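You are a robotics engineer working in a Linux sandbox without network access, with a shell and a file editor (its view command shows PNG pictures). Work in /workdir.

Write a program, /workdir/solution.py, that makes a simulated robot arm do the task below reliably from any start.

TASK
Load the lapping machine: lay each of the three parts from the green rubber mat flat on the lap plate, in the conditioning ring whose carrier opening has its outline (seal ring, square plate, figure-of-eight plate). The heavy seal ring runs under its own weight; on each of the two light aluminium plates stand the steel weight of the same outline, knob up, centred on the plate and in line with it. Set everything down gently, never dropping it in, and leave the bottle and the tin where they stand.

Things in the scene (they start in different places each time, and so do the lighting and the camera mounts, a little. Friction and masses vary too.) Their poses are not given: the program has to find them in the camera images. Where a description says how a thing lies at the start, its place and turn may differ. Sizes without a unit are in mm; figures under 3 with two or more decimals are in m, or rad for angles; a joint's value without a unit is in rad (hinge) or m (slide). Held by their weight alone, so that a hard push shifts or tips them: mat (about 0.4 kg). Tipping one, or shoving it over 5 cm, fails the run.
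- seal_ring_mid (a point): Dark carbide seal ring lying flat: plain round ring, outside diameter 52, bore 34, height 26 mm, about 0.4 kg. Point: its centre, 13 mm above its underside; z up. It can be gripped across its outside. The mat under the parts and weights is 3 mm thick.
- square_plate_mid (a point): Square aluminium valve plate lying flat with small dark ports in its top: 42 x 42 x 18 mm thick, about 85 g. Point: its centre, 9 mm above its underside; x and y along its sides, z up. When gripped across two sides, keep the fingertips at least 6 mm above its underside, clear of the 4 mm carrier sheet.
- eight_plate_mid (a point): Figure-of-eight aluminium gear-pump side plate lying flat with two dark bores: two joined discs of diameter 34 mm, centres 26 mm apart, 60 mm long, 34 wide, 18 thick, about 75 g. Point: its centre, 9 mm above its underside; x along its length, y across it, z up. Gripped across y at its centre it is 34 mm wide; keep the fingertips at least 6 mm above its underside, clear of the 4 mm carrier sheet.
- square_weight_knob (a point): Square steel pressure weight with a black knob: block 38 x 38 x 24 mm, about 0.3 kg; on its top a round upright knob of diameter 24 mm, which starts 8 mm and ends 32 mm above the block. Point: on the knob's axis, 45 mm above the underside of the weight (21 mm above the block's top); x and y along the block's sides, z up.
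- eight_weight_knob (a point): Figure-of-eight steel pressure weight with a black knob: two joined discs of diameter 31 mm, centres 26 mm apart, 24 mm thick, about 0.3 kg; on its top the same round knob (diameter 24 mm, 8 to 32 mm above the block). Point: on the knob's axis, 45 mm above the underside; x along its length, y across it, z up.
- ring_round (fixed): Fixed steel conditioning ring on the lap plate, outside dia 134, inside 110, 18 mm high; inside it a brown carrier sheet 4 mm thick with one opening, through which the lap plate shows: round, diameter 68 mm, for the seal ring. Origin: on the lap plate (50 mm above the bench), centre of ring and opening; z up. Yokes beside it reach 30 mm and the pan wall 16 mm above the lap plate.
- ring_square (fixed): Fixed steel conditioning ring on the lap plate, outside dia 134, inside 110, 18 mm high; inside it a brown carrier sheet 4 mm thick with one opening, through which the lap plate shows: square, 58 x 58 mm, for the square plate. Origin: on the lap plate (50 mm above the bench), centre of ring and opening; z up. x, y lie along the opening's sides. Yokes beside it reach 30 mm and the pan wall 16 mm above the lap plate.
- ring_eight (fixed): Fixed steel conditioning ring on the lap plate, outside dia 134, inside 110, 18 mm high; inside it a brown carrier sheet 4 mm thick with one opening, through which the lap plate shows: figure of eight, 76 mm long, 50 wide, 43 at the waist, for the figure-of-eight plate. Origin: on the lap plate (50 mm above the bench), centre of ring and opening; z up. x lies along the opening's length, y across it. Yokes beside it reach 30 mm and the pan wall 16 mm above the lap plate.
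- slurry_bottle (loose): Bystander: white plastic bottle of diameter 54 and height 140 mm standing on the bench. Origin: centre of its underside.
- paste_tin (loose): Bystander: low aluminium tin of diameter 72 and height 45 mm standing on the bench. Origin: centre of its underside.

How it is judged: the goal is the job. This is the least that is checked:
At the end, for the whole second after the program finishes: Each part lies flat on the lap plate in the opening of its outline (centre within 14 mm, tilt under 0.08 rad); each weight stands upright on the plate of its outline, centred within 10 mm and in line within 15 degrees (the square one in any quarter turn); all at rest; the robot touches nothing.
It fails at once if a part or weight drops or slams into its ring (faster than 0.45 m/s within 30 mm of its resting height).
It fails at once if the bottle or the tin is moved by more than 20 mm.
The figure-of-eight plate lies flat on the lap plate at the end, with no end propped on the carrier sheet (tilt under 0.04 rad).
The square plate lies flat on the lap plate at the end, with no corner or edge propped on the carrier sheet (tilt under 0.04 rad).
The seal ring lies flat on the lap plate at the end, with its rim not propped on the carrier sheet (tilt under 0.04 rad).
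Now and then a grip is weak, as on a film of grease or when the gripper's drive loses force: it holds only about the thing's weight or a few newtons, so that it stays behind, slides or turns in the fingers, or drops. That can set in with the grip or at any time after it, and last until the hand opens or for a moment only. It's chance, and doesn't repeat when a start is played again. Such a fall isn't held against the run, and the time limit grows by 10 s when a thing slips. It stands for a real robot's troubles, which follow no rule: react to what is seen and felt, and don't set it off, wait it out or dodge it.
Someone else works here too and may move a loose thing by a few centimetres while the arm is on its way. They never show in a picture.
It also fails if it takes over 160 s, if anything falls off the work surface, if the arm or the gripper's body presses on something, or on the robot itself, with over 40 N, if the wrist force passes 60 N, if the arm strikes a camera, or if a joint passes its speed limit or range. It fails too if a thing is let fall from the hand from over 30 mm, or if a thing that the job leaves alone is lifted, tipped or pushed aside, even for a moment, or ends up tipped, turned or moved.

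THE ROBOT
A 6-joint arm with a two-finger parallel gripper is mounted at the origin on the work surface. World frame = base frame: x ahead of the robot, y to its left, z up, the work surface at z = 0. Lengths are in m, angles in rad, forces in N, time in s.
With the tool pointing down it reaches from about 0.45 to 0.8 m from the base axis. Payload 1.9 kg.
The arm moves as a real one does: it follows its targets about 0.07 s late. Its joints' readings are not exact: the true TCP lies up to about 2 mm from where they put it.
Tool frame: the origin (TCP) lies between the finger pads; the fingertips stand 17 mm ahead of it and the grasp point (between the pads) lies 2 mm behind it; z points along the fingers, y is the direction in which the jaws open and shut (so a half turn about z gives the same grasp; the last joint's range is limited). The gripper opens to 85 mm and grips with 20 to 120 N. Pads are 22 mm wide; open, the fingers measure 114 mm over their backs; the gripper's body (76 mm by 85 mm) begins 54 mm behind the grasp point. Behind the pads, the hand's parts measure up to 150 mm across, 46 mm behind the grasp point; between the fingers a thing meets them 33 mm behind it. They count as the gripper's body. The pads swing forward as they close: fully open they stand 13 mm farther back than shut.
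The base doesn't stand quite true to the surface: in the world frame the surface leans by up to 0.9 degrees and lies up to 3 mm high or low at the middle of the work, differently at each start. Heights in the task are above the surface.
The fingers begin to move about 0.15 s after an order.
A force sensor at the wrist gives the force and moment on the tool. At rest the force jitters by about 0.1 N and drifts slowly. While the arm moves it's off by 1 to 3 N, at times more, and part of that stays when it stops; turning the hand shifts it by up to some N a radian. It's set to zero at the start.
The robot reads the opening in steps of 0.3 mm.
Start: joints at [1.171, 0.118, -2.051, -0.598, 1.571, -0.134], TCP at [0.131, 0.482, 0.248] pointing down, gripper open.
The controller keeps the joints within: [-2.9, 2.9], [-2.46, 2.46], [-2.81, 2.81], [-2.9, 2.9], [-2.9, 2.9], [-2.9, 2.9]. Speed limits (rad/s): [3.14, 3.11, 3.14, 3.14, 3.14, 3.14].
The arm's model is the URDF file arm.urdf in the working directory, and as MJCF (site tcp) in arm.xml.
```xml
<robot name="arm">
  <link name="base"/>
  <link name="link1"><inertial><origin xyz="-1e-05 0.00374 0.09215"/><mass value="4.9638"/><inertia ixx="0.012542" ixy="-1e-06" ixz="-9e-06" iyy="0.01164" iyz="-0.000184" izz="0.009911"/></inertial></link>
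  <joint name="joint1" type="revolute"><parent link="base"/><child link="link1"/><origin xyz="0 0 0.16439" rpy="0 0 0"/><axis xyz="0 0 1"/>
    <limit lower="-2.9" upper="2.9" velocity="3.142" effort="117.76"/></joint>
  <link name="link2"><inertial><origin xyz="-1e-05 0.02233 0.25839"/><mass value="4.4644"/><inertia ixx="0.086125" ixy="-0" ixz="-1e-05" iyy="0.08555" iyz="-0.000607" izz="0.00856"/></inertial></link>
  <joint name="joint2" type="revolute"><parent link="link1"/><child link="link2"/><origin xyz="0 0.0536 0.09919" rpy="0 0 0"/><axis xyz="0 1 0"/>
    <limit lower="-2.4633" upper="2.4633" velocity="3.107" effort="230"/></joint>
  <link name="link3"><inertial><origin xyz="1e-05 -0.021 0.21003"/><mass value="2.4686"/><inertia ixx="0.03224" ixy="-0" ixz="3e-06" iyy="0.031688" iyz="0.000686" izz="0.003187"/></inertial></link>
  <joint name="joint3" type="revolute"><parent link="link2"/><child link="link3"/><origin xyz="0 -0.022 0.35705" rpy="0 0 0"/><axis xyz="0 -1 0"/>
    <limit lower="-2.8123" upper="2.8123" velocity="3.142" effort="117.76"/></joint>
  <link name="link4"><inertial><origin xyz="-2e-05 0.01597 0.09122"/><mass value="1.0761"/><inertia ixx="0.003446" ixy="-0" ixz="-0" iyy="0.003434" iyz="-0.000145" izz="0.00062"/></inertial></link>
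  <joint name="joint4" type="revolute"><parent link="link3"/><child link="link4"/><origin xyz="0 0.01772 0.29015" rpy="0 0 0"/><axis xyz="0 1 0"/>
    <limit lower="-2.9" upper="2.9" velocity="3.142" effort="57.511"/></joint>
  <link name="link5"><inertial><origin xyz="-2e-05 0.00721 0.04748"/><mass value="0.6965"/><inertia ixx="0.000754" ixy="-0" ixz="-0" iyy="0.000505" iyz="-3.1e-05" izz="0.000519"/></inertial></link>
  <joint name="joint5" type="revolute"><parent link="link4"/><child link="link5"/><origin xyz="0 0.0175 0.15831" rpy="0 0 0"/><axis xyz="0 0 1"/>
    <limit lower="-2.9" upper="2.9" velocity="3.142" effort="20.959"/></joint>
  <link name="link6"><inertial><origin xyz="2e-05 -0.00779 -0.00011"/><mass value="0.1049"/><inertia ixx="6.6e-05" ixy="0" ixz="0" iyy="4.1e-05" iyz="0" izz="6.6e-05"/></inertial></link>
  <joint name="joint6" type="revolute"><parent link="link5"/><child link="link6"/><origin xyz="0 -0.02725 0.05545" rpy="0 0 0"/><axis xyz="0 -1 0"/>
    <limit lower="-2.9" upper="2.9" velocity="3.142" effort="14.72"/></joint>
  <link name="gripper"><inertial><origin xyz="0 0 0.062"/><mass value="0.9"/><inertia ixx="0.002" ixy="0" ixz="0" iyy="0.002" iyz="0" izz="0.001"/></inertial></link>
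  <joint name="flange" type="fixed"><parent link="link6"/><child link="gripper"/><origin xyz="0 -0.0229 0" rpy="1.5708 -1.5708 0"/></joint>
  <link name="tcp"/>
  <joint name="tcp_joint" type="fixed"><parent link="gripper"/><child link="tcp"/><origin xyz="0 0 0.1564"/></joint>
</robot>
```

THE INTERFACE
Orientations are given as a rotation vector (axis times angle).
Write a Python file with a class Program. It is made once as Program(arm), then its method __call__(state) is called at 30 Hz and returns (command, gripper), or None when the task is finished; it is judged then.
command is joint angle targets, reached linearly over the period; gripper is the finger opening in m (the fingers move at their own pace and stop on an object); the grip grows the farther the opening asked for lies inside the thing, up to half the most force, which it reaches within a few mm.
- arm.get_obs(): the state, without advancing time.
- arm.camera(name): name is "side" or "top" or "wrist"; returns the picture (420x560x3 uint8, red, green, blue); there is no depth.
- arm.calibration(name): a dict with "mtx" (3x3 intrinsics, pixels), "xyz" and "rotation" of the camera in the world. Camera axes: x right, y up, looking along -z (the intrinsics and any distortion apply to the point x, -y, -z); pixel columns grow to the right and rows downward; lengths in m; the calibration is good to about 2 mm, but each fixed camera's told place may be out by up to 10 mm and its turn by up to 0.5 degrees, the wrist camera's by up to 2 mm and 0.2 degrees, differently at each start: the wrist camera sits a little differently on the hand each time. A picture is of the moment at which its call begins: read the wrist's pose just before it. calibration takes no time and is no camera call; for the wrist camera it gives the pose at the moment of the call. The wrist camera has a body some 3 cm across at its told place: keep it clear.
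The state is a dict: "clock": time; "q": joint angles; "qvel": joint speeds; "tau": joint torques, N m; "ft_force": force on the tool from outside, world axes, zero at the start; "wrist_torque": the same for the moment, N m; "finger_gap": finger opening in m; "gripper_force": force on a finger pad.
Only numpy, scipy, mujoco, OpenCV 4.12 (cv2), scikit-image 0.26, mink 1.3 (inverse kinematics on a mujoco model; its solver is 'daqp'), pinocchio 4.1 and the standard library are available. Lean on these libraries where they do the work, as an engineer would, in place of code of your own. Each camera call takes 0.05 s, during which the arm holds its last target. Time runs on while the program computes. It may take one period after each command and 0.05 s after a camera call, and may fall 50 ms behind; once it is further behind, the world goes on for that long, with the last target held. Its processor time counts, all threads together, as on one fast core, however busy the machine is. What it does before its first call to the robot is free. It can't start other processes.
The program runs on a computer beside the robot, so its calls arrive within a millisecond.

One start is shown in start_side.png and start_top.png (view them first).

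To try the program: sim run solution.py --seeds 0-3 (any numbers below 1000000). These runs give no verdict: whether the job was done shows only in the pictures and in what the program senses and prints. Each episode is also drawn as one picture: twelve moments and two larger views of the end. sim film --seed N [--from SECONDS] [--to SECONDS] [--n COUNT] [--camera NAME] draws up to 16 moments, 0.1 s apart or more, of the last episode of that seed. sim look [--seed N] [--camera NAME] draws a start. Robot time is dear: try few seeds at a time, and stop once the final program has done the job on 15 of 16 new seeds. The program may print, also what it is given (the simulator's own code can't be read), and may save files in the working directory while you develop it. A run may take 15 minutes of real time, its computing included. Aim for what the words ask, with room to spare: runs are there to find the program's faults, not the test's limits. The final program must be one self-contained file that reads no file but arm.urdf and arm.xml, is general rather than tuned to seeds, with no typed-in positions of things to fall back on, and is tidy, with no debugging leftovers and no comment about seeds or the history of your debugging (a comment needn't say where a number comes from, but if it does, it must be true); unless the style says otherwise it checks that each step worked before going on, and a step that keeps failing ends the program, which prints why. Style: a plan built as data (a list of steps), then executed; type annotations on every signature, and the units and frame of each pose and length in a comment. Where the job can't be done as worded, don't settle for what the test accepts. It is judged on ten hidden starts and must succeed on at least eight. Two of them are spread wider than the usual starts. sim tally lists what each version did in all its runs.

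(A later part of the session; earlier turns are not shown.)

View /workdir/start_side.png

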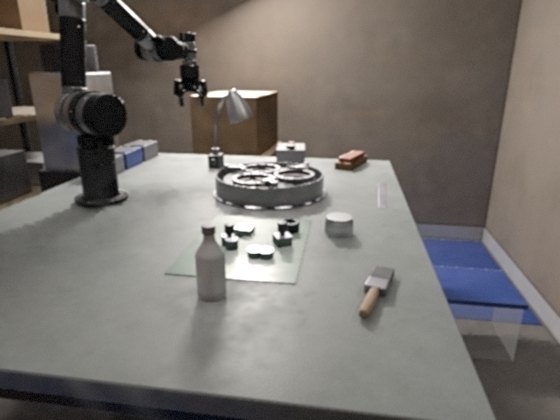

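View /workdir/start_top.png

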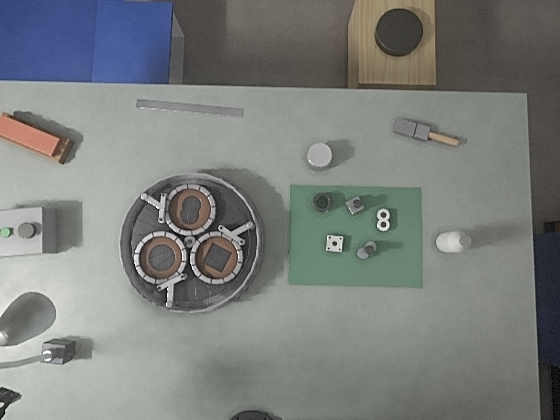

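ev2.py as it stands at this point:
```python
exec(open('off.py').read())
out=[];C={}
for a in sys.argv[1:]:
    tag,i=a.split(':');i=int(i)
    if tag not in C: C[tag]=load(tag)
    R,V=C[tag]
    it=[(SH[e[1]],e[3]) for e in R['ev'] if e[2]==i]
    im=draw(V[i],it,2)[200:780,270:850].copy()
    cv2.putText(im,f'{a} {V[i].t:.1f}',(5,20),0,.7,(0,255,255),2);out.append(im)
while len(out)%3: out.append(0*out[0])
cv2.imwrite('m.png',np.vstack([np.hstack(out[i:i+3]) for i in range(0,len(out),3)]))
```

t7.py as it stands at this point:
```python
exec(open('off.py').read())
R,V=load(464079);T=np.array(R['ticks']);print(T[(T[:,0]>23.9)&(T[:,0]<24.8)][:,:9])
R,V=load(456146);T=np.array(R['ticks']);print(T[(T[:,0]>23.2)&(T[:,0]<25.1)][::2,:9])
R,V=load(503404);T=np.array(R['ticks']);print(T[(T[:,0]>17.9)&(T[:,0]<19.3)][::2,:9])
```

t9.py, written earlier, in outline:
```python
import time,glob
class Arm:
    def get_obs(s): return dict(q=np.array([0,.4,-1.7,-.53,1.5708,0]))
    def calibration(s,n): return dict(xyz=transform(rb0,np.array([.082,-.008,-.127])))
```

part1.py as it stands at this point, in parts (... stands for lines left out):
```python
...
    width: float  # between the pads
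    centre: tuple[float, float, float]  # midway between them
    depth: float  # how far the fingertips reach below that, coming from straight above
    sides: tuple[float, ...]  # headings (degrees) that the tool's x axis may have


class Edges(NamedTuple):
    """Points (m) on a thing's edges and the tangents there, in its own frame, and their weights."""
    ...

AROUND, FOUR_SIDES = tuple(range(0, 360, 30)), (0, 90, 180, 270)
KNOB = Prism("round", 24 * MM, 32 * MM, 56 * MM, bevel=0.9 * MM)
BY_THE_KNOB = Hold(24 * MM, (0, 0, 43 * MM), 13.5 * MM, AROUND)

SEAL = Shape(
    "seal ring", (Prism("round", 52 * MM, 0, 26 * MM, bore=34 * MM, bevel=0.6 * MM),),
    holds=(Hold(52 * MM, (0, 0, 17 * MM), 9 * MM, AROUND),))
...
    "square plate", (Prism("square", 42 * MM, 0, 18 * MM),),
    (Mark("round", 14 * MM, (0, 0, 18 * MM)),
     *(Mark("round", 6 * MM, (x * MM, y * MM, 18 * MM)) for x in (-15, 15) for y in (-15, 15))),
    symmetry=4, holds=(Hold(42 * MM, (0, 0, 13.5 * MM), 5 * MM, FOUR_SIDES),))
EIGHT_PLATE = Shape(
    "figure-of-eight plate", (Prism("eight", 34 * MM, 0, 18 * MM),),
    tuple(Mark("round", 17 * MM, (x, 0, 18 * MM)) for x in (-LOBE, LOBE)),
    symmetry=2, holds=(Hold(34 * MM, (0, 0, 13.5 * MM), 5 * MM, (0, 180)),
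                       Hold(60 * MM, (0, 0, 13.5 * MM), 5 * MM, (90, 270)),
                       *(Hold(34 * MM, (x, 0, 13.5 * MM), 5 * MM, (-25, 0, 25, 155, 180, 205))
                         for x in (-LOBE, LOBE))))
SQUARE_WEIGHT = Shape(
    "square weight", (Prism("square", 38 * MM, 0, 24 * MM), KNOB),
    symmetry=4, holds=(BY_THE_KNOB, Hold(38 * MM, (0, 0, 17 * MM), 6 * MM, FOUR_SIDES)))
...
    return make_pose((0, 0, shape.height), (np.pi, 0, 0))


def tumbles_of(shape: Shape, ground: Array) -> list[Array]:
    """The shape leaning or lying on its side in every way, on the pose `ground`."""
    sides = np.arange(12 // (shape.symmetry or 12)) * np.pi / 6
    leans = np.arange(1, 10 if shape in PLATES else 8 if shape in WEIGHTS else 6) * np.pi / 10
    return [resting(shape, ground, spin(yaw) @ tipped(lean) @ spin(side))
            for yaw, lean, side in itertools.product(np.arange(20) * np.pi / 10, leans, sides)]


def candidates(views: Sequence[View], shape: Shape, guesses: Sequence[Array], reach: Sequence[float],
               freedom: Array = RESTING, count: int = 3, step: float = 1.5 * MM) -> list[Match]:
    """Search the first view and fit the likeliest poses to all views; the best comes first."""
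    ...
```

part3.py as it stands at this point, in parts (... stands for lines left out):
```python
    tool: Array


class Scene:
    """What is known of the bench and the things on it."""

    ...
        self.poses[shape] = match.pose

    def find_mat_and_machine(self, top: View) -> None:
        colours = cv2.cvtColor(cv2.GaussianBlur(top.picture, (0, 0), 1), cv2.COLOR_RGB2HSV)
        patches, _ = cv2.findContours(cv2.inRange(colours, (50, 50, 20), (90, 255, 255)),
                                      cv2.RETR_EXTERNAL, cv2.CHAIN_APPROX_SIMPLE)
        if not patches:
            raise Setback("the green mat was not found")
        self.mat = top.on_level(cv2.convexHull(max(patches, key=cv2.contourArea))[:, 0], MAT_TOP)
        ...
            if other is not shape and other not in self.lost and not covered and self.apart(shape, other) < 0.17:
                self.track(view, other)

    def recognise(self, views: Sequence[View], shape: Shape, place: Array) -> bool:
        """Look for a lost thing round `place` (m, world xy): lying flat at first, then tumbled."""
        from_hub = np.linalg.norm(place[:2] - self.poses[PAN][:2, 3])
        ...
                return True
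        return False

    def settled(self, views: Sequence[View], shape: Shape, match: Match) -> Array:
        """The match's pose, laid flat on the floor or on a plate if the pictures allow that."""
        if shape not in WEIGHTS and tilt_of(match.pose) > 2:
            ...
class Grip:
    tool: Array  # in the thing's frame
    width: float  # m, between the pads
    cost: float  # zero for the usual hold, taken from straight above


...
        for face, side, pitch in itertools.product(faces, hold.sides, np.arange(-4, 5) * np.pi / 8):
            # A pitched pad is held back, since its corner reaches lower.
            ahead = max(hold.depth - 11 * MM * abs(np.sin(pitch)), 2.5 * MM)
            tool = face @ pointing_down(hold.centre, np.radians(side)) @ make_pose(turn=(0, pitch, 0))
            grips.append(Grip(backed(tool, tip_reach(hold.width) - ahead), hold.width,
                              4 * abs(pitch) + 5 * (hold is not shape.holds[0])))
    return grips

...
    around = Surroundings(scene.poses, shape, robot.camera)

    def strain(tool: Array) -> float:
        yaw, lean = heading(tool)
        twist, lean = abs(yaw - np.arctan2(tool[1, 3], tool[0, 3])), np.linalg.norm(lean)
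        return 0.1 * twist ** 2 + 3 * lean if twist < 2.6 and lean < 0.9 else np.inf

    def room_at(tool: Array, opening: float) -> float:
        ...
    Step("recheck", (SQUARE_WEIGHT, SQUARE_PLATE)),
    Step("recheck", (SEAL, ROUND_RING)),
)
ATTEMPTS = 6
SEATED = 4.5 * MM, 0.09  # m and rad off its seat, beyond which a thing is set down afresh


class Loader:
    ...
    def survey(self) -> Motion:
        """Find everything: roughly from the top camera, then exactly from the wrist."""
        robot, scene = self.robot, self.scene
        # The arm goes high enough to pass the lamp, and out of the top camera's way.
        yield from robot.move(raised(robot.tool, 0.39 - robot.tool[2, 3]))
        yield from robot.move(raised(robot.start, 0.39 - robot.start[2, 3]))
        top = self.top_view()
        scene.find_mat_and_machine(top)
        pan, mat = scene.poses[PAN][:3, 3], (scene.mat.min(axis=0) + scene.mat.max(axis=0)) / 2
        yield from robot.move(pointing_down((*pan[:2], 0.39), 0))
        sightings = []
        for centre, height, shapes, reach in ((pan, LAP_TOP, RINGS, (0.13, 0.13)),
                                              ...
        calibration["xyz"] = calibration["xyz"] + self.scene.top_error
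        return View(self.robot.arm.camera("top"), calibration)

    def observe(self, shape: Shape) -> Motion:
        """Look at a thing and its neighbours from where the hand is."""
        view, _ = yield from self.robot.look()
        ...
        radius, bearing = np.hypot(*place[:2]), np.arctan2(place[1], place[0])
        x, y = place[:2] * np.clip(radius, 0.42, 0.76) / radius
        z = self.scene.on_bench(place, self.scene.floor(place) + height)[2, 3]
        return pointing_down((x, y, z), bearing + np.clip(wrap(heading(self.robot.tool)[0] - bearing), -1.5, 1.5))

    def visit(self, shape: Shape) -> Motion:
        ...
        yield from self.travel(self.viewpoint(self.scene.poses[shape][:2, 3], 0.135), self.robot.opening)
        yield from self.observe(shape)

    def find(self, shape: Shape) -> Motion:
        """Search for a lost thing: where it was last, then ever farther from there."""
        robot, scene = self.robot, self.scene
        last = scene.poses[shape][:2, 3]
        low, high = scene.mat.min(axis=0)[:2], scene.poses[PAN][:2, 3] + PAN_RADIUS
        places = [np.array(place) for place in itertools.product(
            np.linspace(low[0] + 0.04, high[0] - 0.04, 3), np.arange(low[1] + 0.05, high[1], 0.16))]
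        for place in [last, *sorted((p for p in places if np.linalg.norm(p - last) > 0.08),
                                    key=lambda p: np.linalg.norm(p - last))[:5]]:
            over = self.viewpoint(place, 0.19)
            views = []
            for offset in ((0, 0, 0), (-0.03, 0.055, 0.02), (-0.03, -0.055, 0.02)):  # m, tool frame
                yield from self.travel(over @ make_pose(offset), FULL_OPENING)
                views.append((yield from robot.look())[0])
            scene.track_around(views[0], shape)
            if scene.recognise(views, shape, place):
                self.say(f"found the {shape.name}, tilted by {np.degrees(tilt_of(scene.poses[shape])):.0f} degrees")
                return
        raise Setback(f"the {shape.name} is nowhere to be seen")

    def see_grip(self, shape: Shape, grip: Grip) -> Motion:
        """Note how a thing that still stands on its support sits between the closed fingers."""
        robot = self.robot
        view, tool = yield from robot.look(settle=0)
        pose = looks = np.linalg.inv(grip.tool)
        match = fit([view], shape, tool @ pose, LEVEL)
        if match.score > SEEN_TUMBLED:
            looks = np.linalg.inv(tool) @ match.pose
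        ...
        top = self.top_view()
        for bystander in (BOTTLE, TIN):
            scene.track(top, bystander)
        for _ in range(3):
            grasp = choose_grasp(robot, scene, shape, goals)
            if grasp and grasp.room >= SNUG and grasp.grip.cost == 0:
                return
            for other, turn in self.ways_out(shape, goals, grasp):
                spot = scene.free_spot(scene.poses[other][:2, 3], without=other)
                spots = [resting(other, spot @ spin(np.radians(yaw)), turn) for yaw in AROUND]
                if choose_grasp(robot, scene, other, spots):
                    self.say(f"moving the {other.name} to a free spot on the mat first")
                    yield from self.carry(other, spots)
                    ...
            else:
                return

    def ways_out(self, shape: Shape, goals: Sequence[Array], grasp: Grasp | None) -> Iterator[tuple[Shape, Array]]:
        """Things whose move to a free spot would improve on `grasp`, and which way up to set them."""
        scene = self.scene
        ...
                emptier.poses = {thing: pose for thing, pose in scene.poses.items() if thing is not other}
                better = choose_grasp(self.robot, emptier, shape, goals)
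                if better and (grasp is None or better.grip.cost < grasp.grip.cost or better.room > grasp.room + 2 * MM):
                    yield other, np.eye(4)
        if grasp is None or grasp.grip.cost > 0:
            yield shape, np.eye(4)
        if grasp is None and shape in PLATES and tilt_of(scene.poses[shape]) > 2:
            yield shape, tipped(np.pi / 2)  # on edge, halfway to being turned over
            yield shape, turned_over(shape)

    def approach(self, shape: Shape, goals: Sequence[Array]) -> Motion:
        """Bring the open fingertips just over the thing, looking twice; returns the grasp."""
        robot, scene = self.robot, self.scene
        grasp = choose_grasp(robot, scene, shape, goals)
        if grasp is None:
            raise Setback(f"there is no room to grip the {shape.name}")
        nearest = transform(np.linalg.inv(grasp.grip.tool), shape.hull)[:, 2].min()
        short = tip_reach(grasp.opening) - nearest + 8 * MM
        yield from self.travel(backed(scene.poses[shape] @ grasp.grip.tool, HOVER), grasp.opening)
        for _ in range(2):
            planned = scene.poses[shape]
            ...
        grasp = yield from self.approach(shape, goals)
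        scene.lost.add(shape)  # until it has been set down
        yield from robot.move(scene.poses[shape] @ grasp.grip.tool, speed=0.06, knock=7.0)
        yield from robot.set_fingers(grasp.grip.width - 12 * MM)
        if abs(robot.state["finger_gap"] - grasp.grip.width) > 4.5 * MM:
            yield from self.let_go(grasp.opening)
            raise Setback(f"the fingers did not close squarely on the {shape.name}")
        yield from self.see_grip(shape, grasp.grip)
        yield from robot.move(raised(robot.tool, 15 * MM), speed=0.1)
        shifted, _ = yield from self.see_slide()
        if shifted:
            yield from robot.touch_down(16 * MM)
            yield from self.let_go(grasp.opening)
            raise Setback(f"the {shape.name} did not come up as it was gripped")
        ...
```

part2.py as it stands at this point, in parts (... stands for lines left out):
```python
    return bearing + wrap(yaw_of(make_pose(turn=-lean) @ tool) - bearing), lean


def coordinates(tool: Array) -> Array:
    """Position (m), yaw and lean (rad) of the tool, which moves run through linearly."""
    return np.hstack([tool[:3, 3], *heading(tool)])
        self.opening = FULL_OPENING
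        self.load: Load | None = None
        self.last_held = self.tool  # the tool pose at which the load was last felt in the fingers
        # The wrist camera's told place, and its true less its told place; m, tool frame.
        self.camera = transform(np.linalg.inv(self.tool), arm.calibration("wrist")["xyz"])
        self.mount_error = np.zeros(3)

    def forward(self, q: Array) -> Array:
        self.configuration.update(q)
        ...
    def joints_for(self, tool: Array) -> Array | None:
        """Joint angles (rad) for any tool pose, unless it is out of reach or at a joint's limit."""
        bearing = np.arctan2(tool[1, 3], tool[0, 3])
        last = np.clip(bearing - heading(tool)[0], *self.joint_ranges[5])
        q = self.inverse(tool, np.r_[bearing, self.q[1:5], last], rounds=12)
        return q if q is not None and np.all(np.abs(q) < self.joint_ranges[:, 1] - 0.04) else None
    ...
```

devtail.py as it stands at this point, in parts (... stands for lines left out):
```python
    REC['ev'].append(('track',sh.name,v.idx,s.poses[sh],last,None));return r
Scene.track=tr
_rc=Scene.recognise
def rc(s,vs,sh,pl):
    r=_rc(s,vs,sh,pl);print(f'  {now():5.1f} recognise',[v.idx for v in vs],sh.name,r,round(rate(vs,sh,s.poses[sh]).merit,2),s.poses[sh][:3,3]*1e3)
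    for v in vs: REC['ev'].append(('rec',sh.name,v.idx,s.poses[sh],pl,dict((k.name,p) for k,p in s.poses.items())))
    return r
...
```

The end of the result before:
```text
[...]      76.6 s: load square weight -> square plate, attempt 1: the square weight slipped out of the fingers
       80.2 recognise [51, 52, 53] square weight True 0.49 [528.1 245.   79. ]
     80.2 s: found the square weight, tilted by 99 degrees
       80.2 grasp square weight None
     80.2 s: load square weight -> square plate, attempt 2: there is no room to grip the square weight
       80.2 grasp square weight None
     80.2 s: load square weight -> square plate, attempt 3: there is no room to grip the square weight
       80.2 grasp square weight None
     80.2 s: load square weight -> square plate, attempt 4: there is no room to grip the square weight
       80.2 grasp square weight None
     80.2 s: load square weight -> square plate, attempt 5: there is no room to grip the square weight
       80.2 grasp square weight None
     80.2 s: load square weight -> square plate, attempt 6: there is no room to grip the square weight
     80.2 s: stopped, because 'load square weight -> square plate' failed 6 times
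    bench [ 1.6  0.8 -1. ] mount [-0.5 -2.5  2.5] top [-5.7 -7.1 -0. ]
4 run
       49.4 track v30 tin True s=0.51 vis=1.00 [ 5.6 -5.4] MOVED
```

```bash
cd /workdir; python3 ev2.py 508116:27 508116:28 456146:43 456146:44 464079:27 464079:28 503404:51 503404:52 503404:53;  cat > t7.py <<'E'
exec(open('off.py').read())
R,V=load(456146);T=np.array(R['ticks']);i=np.linalg.norm(T[:,1:4],axis=1).argmax();print(T[i-5:i+5,:9])
E
python3 t7.py; grep drawn o4.txt
```

View /workdir/m.png

```text
[[23.4667 -0.1529  0.3728 -0.5193  0.052   9.7629  0.4834 -0.1383  0.0368]
 [23.5    -0.6019  0.6935 -0.5406  0.052   6.6113  0.4834 -0.1383  0.0369]
 [23.5333 -0.1173  0.9028  0.0478  0.0517  6.0761  0.4834 -0.1383  0.0369]
 [23.5667 -0.2108  0.0455  0.5825  0.0504  8.6267  0.4834 -0.1383  0.0369]
 [23.6     1.2941  2.7357 21.1521  0.0458 12.106   0.4834 -0.1383  0.0369]
 [23.6333  2.5354  7.3221 34.123   0.0415 20.6053  0.4834 -0.1383  0.0369]
 [23.7167 -0.2347  1.0842 28.9417  0.0402 14.3392  0.4834 -0.1383  0.0369]
 [23.75    0.0233  1.2912 29.05    0.0402 14.4611  0.4834 -0.1383  0.0369]
 [23.7833  0.0276  1.2406 29.103   0.0402 14.5122  0.4834 -0.1383  0.0369]
 [23.8167 -0.0894  1.3033 29.0639  0.0402 14.527   0.4834 -0.1383  0.0369]]
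seed 10 drawn, picture: /workdir/pics/film_24_10.png
seed 11 drawn, picture: /workdir/pics/film_24_11.png
seed 12 drawn, picture: /workdir/pics/film_24_12.png
seed 13 drawn, picture: /workdir/pics/film_24_13.png
```

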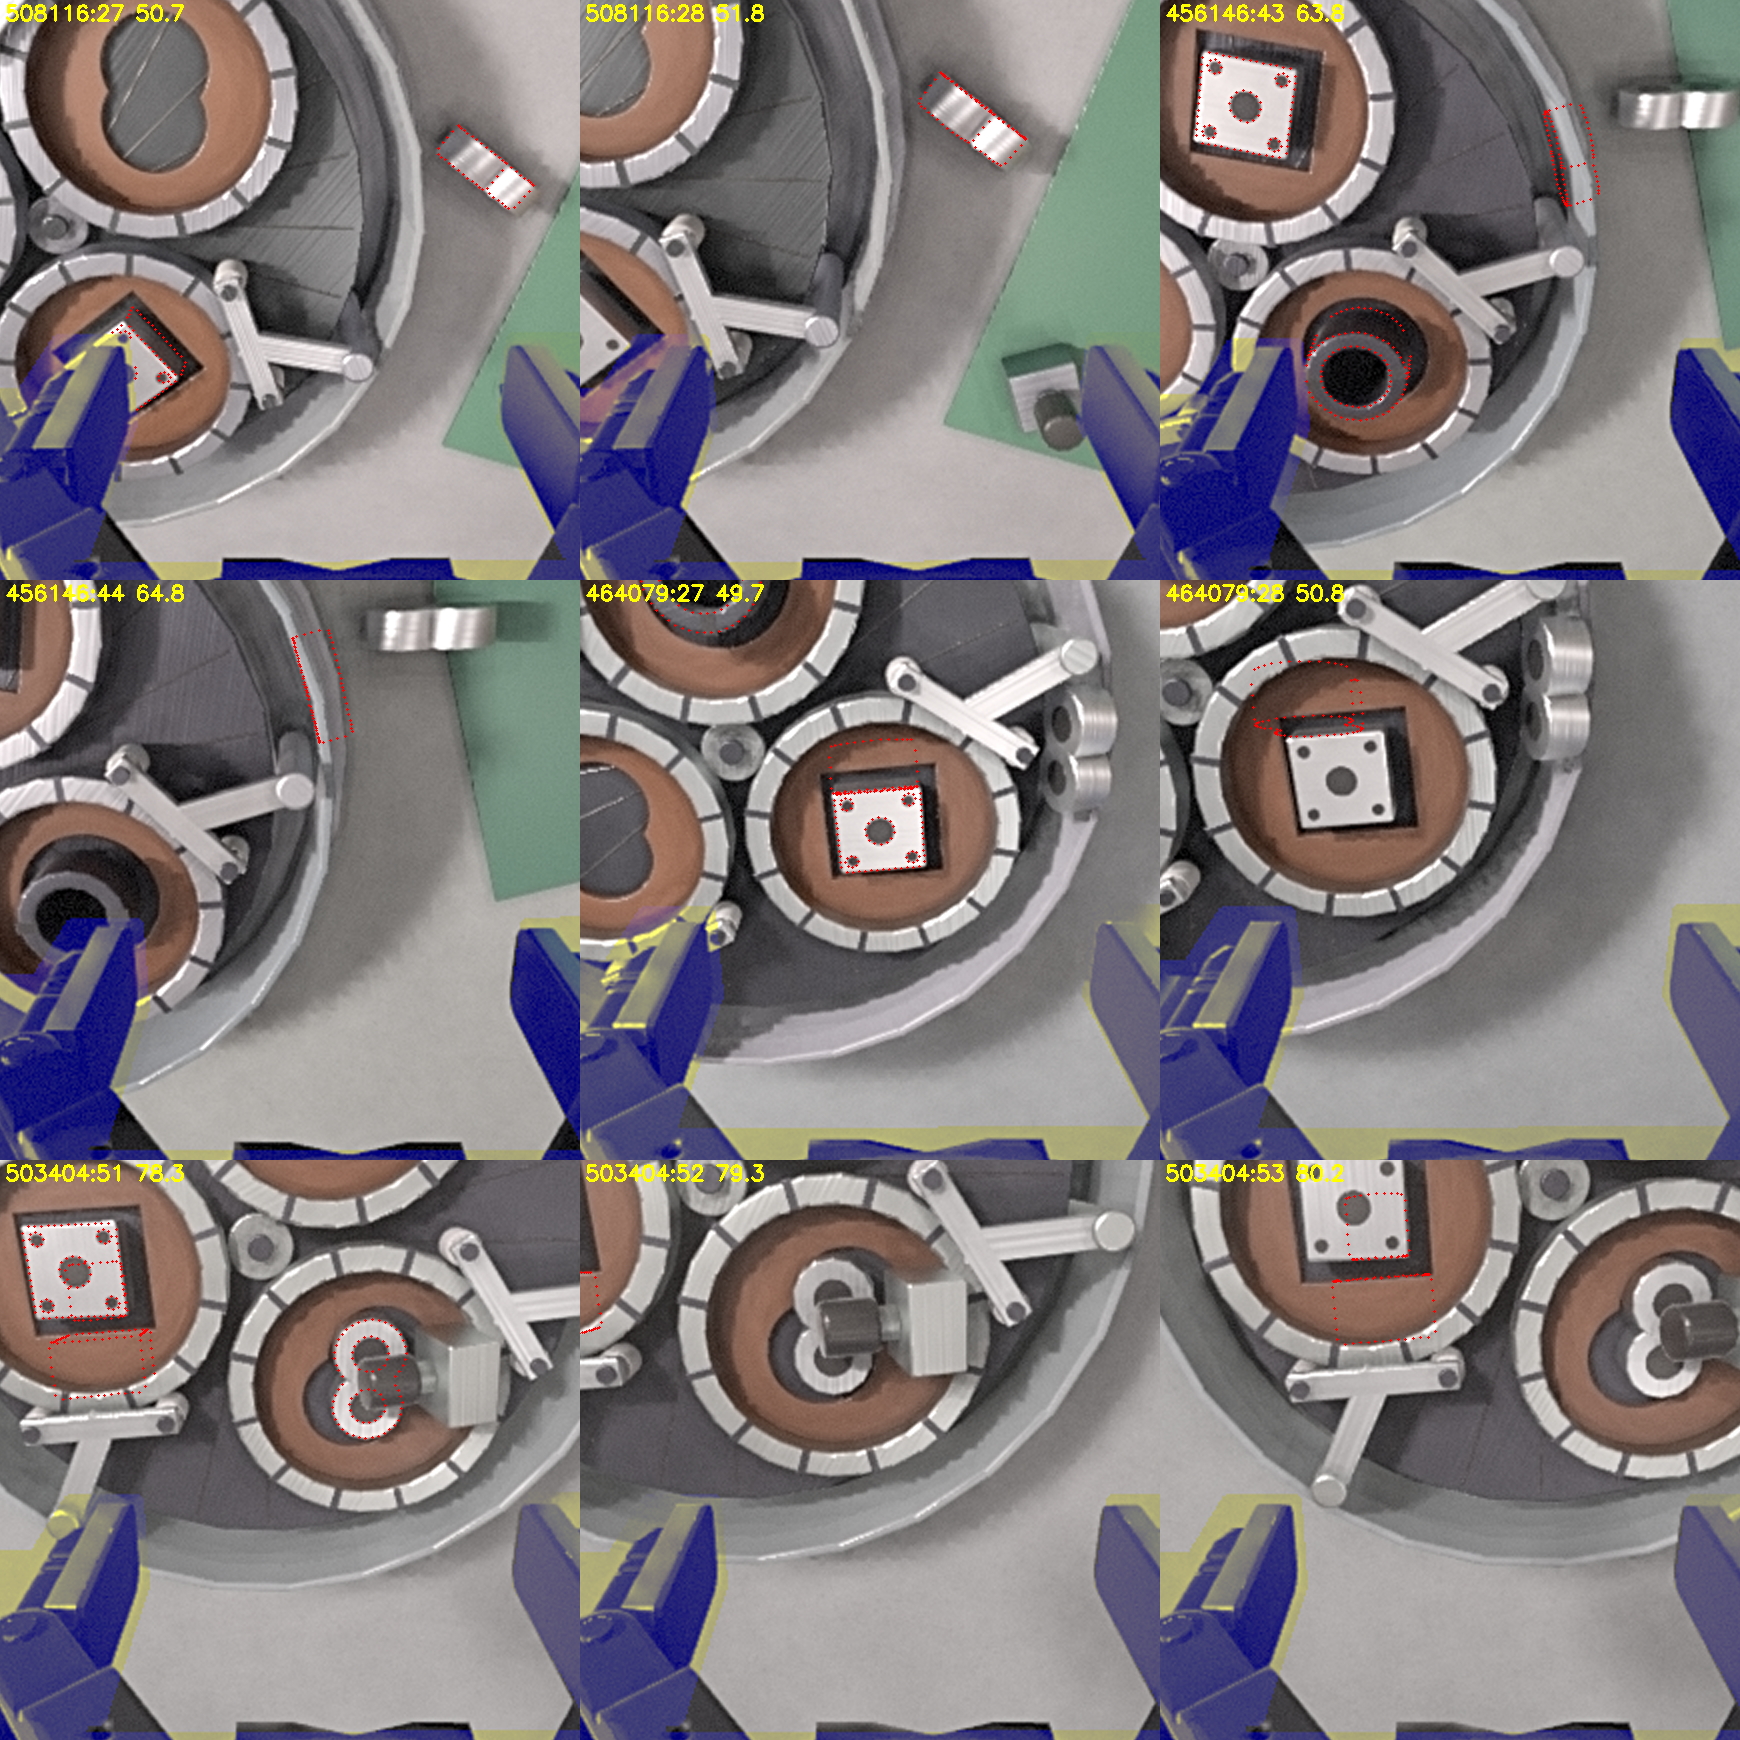

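```bash
cd /workdir; cat > ed.py <<'E'
def rep(s,a,b,n=1):
    assert s.count(a)>=1,a
    return s.replace(a,b)
def cut(s,a,b,new):
    i=s.index(a);j=s.index(b,i) if b else len(s)
    return s[:i]+new+s[j:]
E
python3 - <<'E'
from ed import *
s=open('part1.py').read()
s=rep(s,'''that the tool's x axis may have
''','''that the tool's x axis may have
    by_faces: bool = False  # the pads lie on its top and underside, not on its walls
''')
s=rep(s,'''13.5 * MM, AROUND)
''','''13.5 * MM, AROUND)
BY_THE_FACES = Hold(18 * MM, (0, 0, 9 * MM), 3 * MM, (0, 180), by_faces=True)
''')
s=rep(s,"5 * MM, FOUR_SIDES),))","5 * MM, FOUR_SIDES), BY_THE_FACES))")
s=rep(s,"for x in (-LOBE, LOBE))))\nSQUARE_W","for x in (-LOBE, LOBE)),\n                       BY_THE_FACES))\nSQUARE_W")
s=cut(s,"def tumbles_of","def candidates",'''def tumbles_of(shape: Shape, ground: Array) -> list[Array]:
    """The shape on the pose `ground`, tipped about that pose's x axis by any angle, on any side."""
    sides = np.arange(16 // (shape.symmetry or 16)) * np.pi / 8
    leans = np.arange(1, 10 if shape in PLATES else 8 if shape in WEIGHTS else 6) * np.pi / 10
    return [resting(shape, ground, tipped(lean) @ spin(side)) for lean in leans for side in sides]


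''')
open('part1.py','w').write(s)

s=open('part3.py').read()
s=rep(s,'''            tool = face @ pointing_down(hold.centre, np.radians(side)) @ make_pose(turn=(0, pitch, 0))
''','''            frame = face @ make_pose(hold.centre) @ tipped(np.pi / 2 * hold.by_faces)
            tool = frame @ spin(np.radians(side)) @ DOWN @ make_pose(turn=(0, pitch, 0))
''')
s=cut(s,"        colours = cv2.cvtColor","        if not patches",'''        self.first_top = top.image
        patches, _ = cv2.findContours(green_pixels(top), cv2.RETR_EXTERNAL, cv2.CHAIN_APPROX_SIMPLE)
''')
s=rep(s,"class Scene:",'''def green_pixels(view: View) -> Array:
    colours = cv2.cvtColor(cv2.GaussianBlur(view.picture, (0, 0), 1), cv2.COLOR_RGB2HSV)
    return cv2.inRange(colours, (50, 50, 20), (90, 255, 255))


class Scene:''')
s=rep(s,"less its told place\n\n    def on_bench","less its told place\n        self.first_top = np.zeros(0)  # the top camera's image before anything was touched\n\n    def on_bench")
s=cut(s,"    def recognise","    def settled",'''    def strays(self, top: View, near: Array) -> list[Array]:
        """Places (m, world xy) where the top camera sees something unaccounted for, likeliest first.

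        The arm must stand as in the first picture; `near` (m, world xy) is where a thing was lost.
        """
        mat = np.zeros_like(top.usable)
        cv2.fillConvexPoly(mat, cv2.convexHull(top.project(self.mat).astype(np.int32)), 1)
        changed = np.abs(top.image - self.first_top).max(axis=2) > 14
        for shape in (*LOOSE, BOTTLE, TIN):
            if shape not in self.lost:
                top.blank(transform(self.poses[shape], shape.hull))
        odd = np.where(cv2.erode(mat, np.ones((7, 7))), green_pixels(top) == 0, changed) * top.usable
        odd = cv2.morphologyEx(cv2.morphologyEx(odd, cv2.MORPH_OPEN, np.ones((2, 2))), cv2.MORPH_CLOSE, np.ones((3, 3)))
        _, _, statistics, centres = cv2.connectedComponentsWithStats(odd)
        ranked = []
        for area, centre in zip(statistics[1:, cv2.CC_STAT_AREA], centres[1:]):
            height = self.floor(top.on_level(centre[None], LAP_TOP)[0]) + 0.02
            place = top.on_level(centre[None], height)[0, :2]
            if area > 20:
                ranked.append((min(area, 200) / (0.1 + np.linalg.norm(place - near)), place))
        return [place for _, place in sorted(ranked, key=lambda pair: -pair[0])]

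    def recognise(self, views: Sequence[View], shape: Shape, place: Array, tumbled: bool) -> bool:
        """Look for a lost thing near `place` (m, world xy); whether it was found.

        It is sought widely lying flat or, if `tumbled`, close to the place any way up.
        """
        from_hub = np.linalg.norm(place[:2] - self.poses[PAN][:2, 3])
        reach = 0.025 if tumbled else 0.09
        levels = (MAT_TOP, from_hub > PAN_RADIUS - reach), (LAP_TOP + 8 * MM, from_hub < PAN_RADIUS + reach)
        matches = []
        for ground in (self.on_bench(place, height) for height, nearby in levels if nearby):
            for face in (0, np.pi) if shape in PLATES else (0,):
                guesses = turns_of(shape, resting(shape, ground, tipped(face)))
                matches += candidates(views, shape, guesses, (reach, reach), FREE, 3, 2 * MM)
            for yaw in np.arange(24) * np.pi / 12 if tumbled else ():
                guesses = tumbles_of(shape, ground @ spin(yaw))
                matches += candidates(views, shape, guesses, (reach, reach), FREE, 1, 2 * MM)
        for match in sorted(matches, key=lambda match: -match.merit):
            if match.merit < (SEEN_TUMBLED + 0.05 if tumbled else SEEN[shape] + 0.08):
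                break
            if not self.is_another(views[0], shape, match.pose):
                self.poses[shape] = self.settled(views, shape, match)
                self.lost.discard(shape)
                return True
        return False

''')
s=cut(s,"        # The arm goes high","        scene.find_mat",'''        yield from self.stand_back()
        top = self.top_view()
''')
s=rep(s,"pointing_down((*pan[:2], 0.39), 0)","pointing_down((*pan[:2], ALOFT), 0)")
s=rep(s,"ATTEMPTS = 6\n","ATTEMPTS = 6\nALOFT = 0.39  # m, world frame: a TCP height that clears the lamp beside the start pose\n")
s=rep(s,"    def observe(",'''    def stand_back(self) -> Motion:
        """Take the hand to high above its start, where it hides nothing from the top camera."""
        robot = self.robot
        for tool in (robot.tool, robot.start):
            yield from robot.move(raised(tool, ALOFT - tool[2, 3]))

    def observe(''')
s=cut(s,"    def find(self","    def see_grip",'''    def find(self, shape: Shape) -> Motion:
        """Search for a lost thing: where it was last, then wherever the top camera sees a change."""
        last = self.scene.poses[shape][:2, 3]
        if (yield from self.examine(shape, last, tumbled=False)):
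            return
        yield from self.stand_back()
        for place in self.scene.strays(self.top_view(), last)[:3]:
            if (yield from self.examine(shape, place, tumbled=True)):
                return
        raise Setback(f"the {shape.name} cannot be made out anywhere")

    def examine(self, shape: Shape, place: Array, tumbled: bool) -> Motion:
        """Look at `place` (m, world xy) from three sides; returns whether the thing was found."""
        scene = self.scene
        over = self.viewpoint(place, 0.16 if tumbled else 0.19)
        views = []
        for offset in ((0, 0, 0), (-0.04, 0.05, 0.01), (-0.04, -0.05, 0.01)):  # m, tool frame
            yield from self.travel(over @ make_pose(offset), FULL_OPENING)
            views.append((yield from self.robot.look())[0])
        scene.track_around(views[0], shape)
        found = scene.recognise(views, shape, place, tumbled)
        if found:
            self.say(f"found the {shape.name}, tilted by {np.degrees(tilt_of(scene.poses[shape])):.0f} degrees")
        return found

''')
s=rep(s,"bearing + np.clip(wrap(heading(self.robot.tool)[0] - bearing), -1.5, 1.5))","bearing + np.clip(twist_of(self.robot.tool), -1.5, 1.5))")
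s=rep(s,'''        yaw, lean = heading(tool)
        twist, lean = abs(yaw - np.arctan2(tool[1, 3], tool[0, 3])), np.linalg.norm(lean)
''','''        twist, lean = abs(twist_of(tool)), np.pi - tilt_of(tool)
''')
s=rep(s,'''                spots = [resting(other, spot @ spin(np.radians(yaw)), turn) for yaw in AROUND]
''','''                spots = [resting(other, spot @ spin(np.radians(yaw)), turn) for yaw in AROUND for turn in turns]
''')
s=rep(s,"for other, turn in self.ways_out","for other, turns in self.ways_out")
s=rep(s,"Iterator[tuple[Shape, Array]]","Iterator[tuple[Shape, list[Array]]]")
s=rep(s,"yield other, np.eye(4)","yield other, [np.eye(4)]")
s=cut(s,"            yield shape, np.eye(4)","    def approach",'''            yield shape, [np.eye(4)]
        if grasp is None and shape in PLATES and tilt_of(scene.poses[shape]) > 0.5:
            # The hand can turn it by a quarter at a time, so it goes by way of standing on edge.
            yield shape, [tipped(np.pi / 2) @ spin(k * shape.period) for k in range(shape.symmetry)]
            yield shape, [turned_over(shape)]
        elif grasp is None and shape in WEIGHTS:
            yield shape, [tipped(np.pi / 2) @ spin(k * shape.period) for k in range(shape.symmetry)]

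''')
s=rep(s,'''        if grasp is None and shape in PLATES and tilt_of(scene.poses[shape]) > 0.5:
            # The hand can turn it by a quarter at a time, so it goes by way of standing on edge.
            yield shape, [tipped(np.pi / 2) @ spin(k * shape.period) for k in range(shape.symmetry)]
            yield shape, [turned_over(shape)]
        elif grasp is None and shape in WEIGHTS:
            yield shape, [tipped(np.pi / 2) @ spin(k * shape.period) for k in range(shape.symmetry)]
''','''        if grasp is None and shape is not SEAL and tilt_of(scene.poses[shape]) > 0.5:
            # The hand can turn it by a quarter at a time, so it goes by way of lying on its side.
            yield shape, [tipped(np.pi / 2) @ spin(k * shape.period) for k in range(shape.symmetry)]
            if shape in PLATES:
                yield shape, [turned_over(shape)]
''')
s=rep(s,"        for _ in range(3):\n            grasp = choose","        for _ in range(4):\n            grasp = choose")
s=cut(s,"        nearest = transform(np.linalg.inv","        yield from self.travel(backed","        short = grasp.grip.overlap + 8 * MM\n")
s=rep(s,"    cost: float  # zero","    overlap: float  # m, by which the fingertips reach past the thing's near end\n    cost: float  # zero")
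s=rep(s,'''            grips.append(Grip(backed(tool, tip_reach(hold.width) - ahead), hold.width,
                              4 * abs(pitch) + 5 * (hold is not shape.holds[0])))''','''            overlap = ahead - transform(np.linalg.inv(tool), shape.hull)[:, 2].min()
            grips.append(Grip(backed(tool, tip_reach(hold.width) - ahead), hold.width, overlap,
                              4 * abs(pitch) + 5 * (hold is not shape.holds[0])))''')
s=rep(s,'''        yield from robot.move(raised(robot.tool, 15 * MM), speed=0.1)
''','''        # Should it stay behind, the fingertips must not end up level with its top and ride onto it.
        lift = 15 * MM if abs(grasp.grip.overlap - 15 * MM) > 5 * MM else grasp.grip.overlap - 7 * MM
        yield from robot.move(raised(robot.tool, max(lift, 8 * MM)), speed=0.1)
''')
s=rep(s,"robot.touch_down(16 * MM)","robot.touch_down(lift + 2 * MM)").replace("else grasp.grip.overlap - 7 * MM","else 10 * MM").replace("max(lift, 8 * MM)","lift")
s=rep(s,"grasp.grip.width - 12 * MM","grasp.grip.width - 9 * MM")
open('part3.py','w').write(s)
s=open('part2.py').read()
s=rep(s,"def coordinates(",'''def twist_of(tool: Array) -> float:
    """The tool's yaw (rad) from the direction in which it lies from the arm's base."""
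    return heading(tool)[0] - np.arctan2(tool[1, 3], tool[0, 3])


def coordinates(''')
s=rep(s,"np.clip(bearing - heading(tool)[0], ","np.clip(-twist_of(tool), ")
open('part2.py','w').write(s)
s=open('devtail.py').read()
s=s.replace("def rc(s,vs,sh,pl):","def rc(s,vs,sh,pl,tb):").replace("_rc(s,vs,sh,pl)","_rc(s,vs,sh,pl,tb)").replace("sh.name,r,round(","sh.name,tb,pl*1e3,r,round(")
open('devtail.py','w').write(s)
E
cat > t12.py <<'E'
from t9 import *
import t9
out=[]
for tag,i,uv,z in ((508116,27,(486,168),.02),(456146,43,(1675-1160,108),.02),(464079,27,(1080-580,750-580),.07),(503404,51,(440,1382-1160),.085)):
    R,V=load(tag);e=[e for e in R['ev'] if e[0]=='rec' and e[2]==i][0];sc=scene_of(R,e);sh=SH[e[1]];sc.lost={sh}
    pl=V[i].on_level(np.array([[(uv[0]+270)/2,(uv[1]+200)/2]]),z)[0,:2]+(.005,-.005)
    t=time.time();r=sc.recognise(V[i:i+3],sh,pl,True);p=sc.poses[sh]
    print(tag,sh.name,r,round(rate(V[i:i+3],sh,p).merit,2),p[:3,3],round(tilt_of(p),2),round(time.time()-t,1))
    out.append(np.hstack([draw(V[j],[(sh,p)],2)[180:560,450:950] for j in range(i,i+3)]))
    t=time.time();goals=[sc.seat(base[sh])@spin(k*sh.period) for k in range(sh.symmetry or 12)];g=choose_grasp(rb,sc,sh,goals);print('  direct',g and (g.grip.cost,g.room,g.grip.width),round(time.time()-t,1))
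    L=Loader(rb);L.scene=sc
    for o,turns in L.ways_out(sh,goals,g):
        spot=sc.free_spot(sc.poses[o][:2,3],o);g2=choose_grasp(rb,sc,o,[resting(o,spot@spin(np.radians(y)),turn) for y in AROUND for turn in turns]);print('  way',o.name,round(tilt_of(turns[0]),1),g2 and (g2.grip.cost,g2.room,g2.grip.width),round(time.time()-t,1))
cv2.imwrite('m.png',np.vstack(out))
E
OMP_NUM_THREADS=1 python3 t12.py
```

View /workdir/m.png

```text
508116 figure-of-eight plate True 0.62 [ 0.5895 -0.0374  0.0104] 1.56 8.5
  direct None 0.3
  way figure-of-eight plate 0.0 None 0.7
  way figure-of-eight plate 1.6 None 1.3
  way figure-of-eight plate 3.1 (np.float64(8.141592653589793), 0.011495721612155941, 0.034) 1.6
456146 figure-of-eight plate True 0.64 [ 0.5731 -0.0777  0.0169] 1.46 8.7
  direct None 0.2
  way figure-of-eight plate 0.0 None 0.5
  way figure-of-eight plate 1.6 (np.float64(5.0), 0.02200790733959889, 0.018000000000000002) 1.0
  way figure-of-eight plate 3.1 None 1.3
464079 figure-of-eight plate True 0.39 [0.5017 0.0761 0.0711] 2.65 18.7
  direct None 0.3
  way figure-of-eight plate 0.0 None 1.0
  way figure-of-eight plate 1.6 None 1.9
  way figure-of-eight plate 3.1 None 2.9
503404 square weight False 0.49 [0.5281 0.245  0.079 ] 1.73 7.2
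  direct None 0.2
  way square weight 0.0 None 0.3
  way square weight 1.6 (np.float64(6.283185307179586), 0.0039858878380764524, 0.024) 0.8
```

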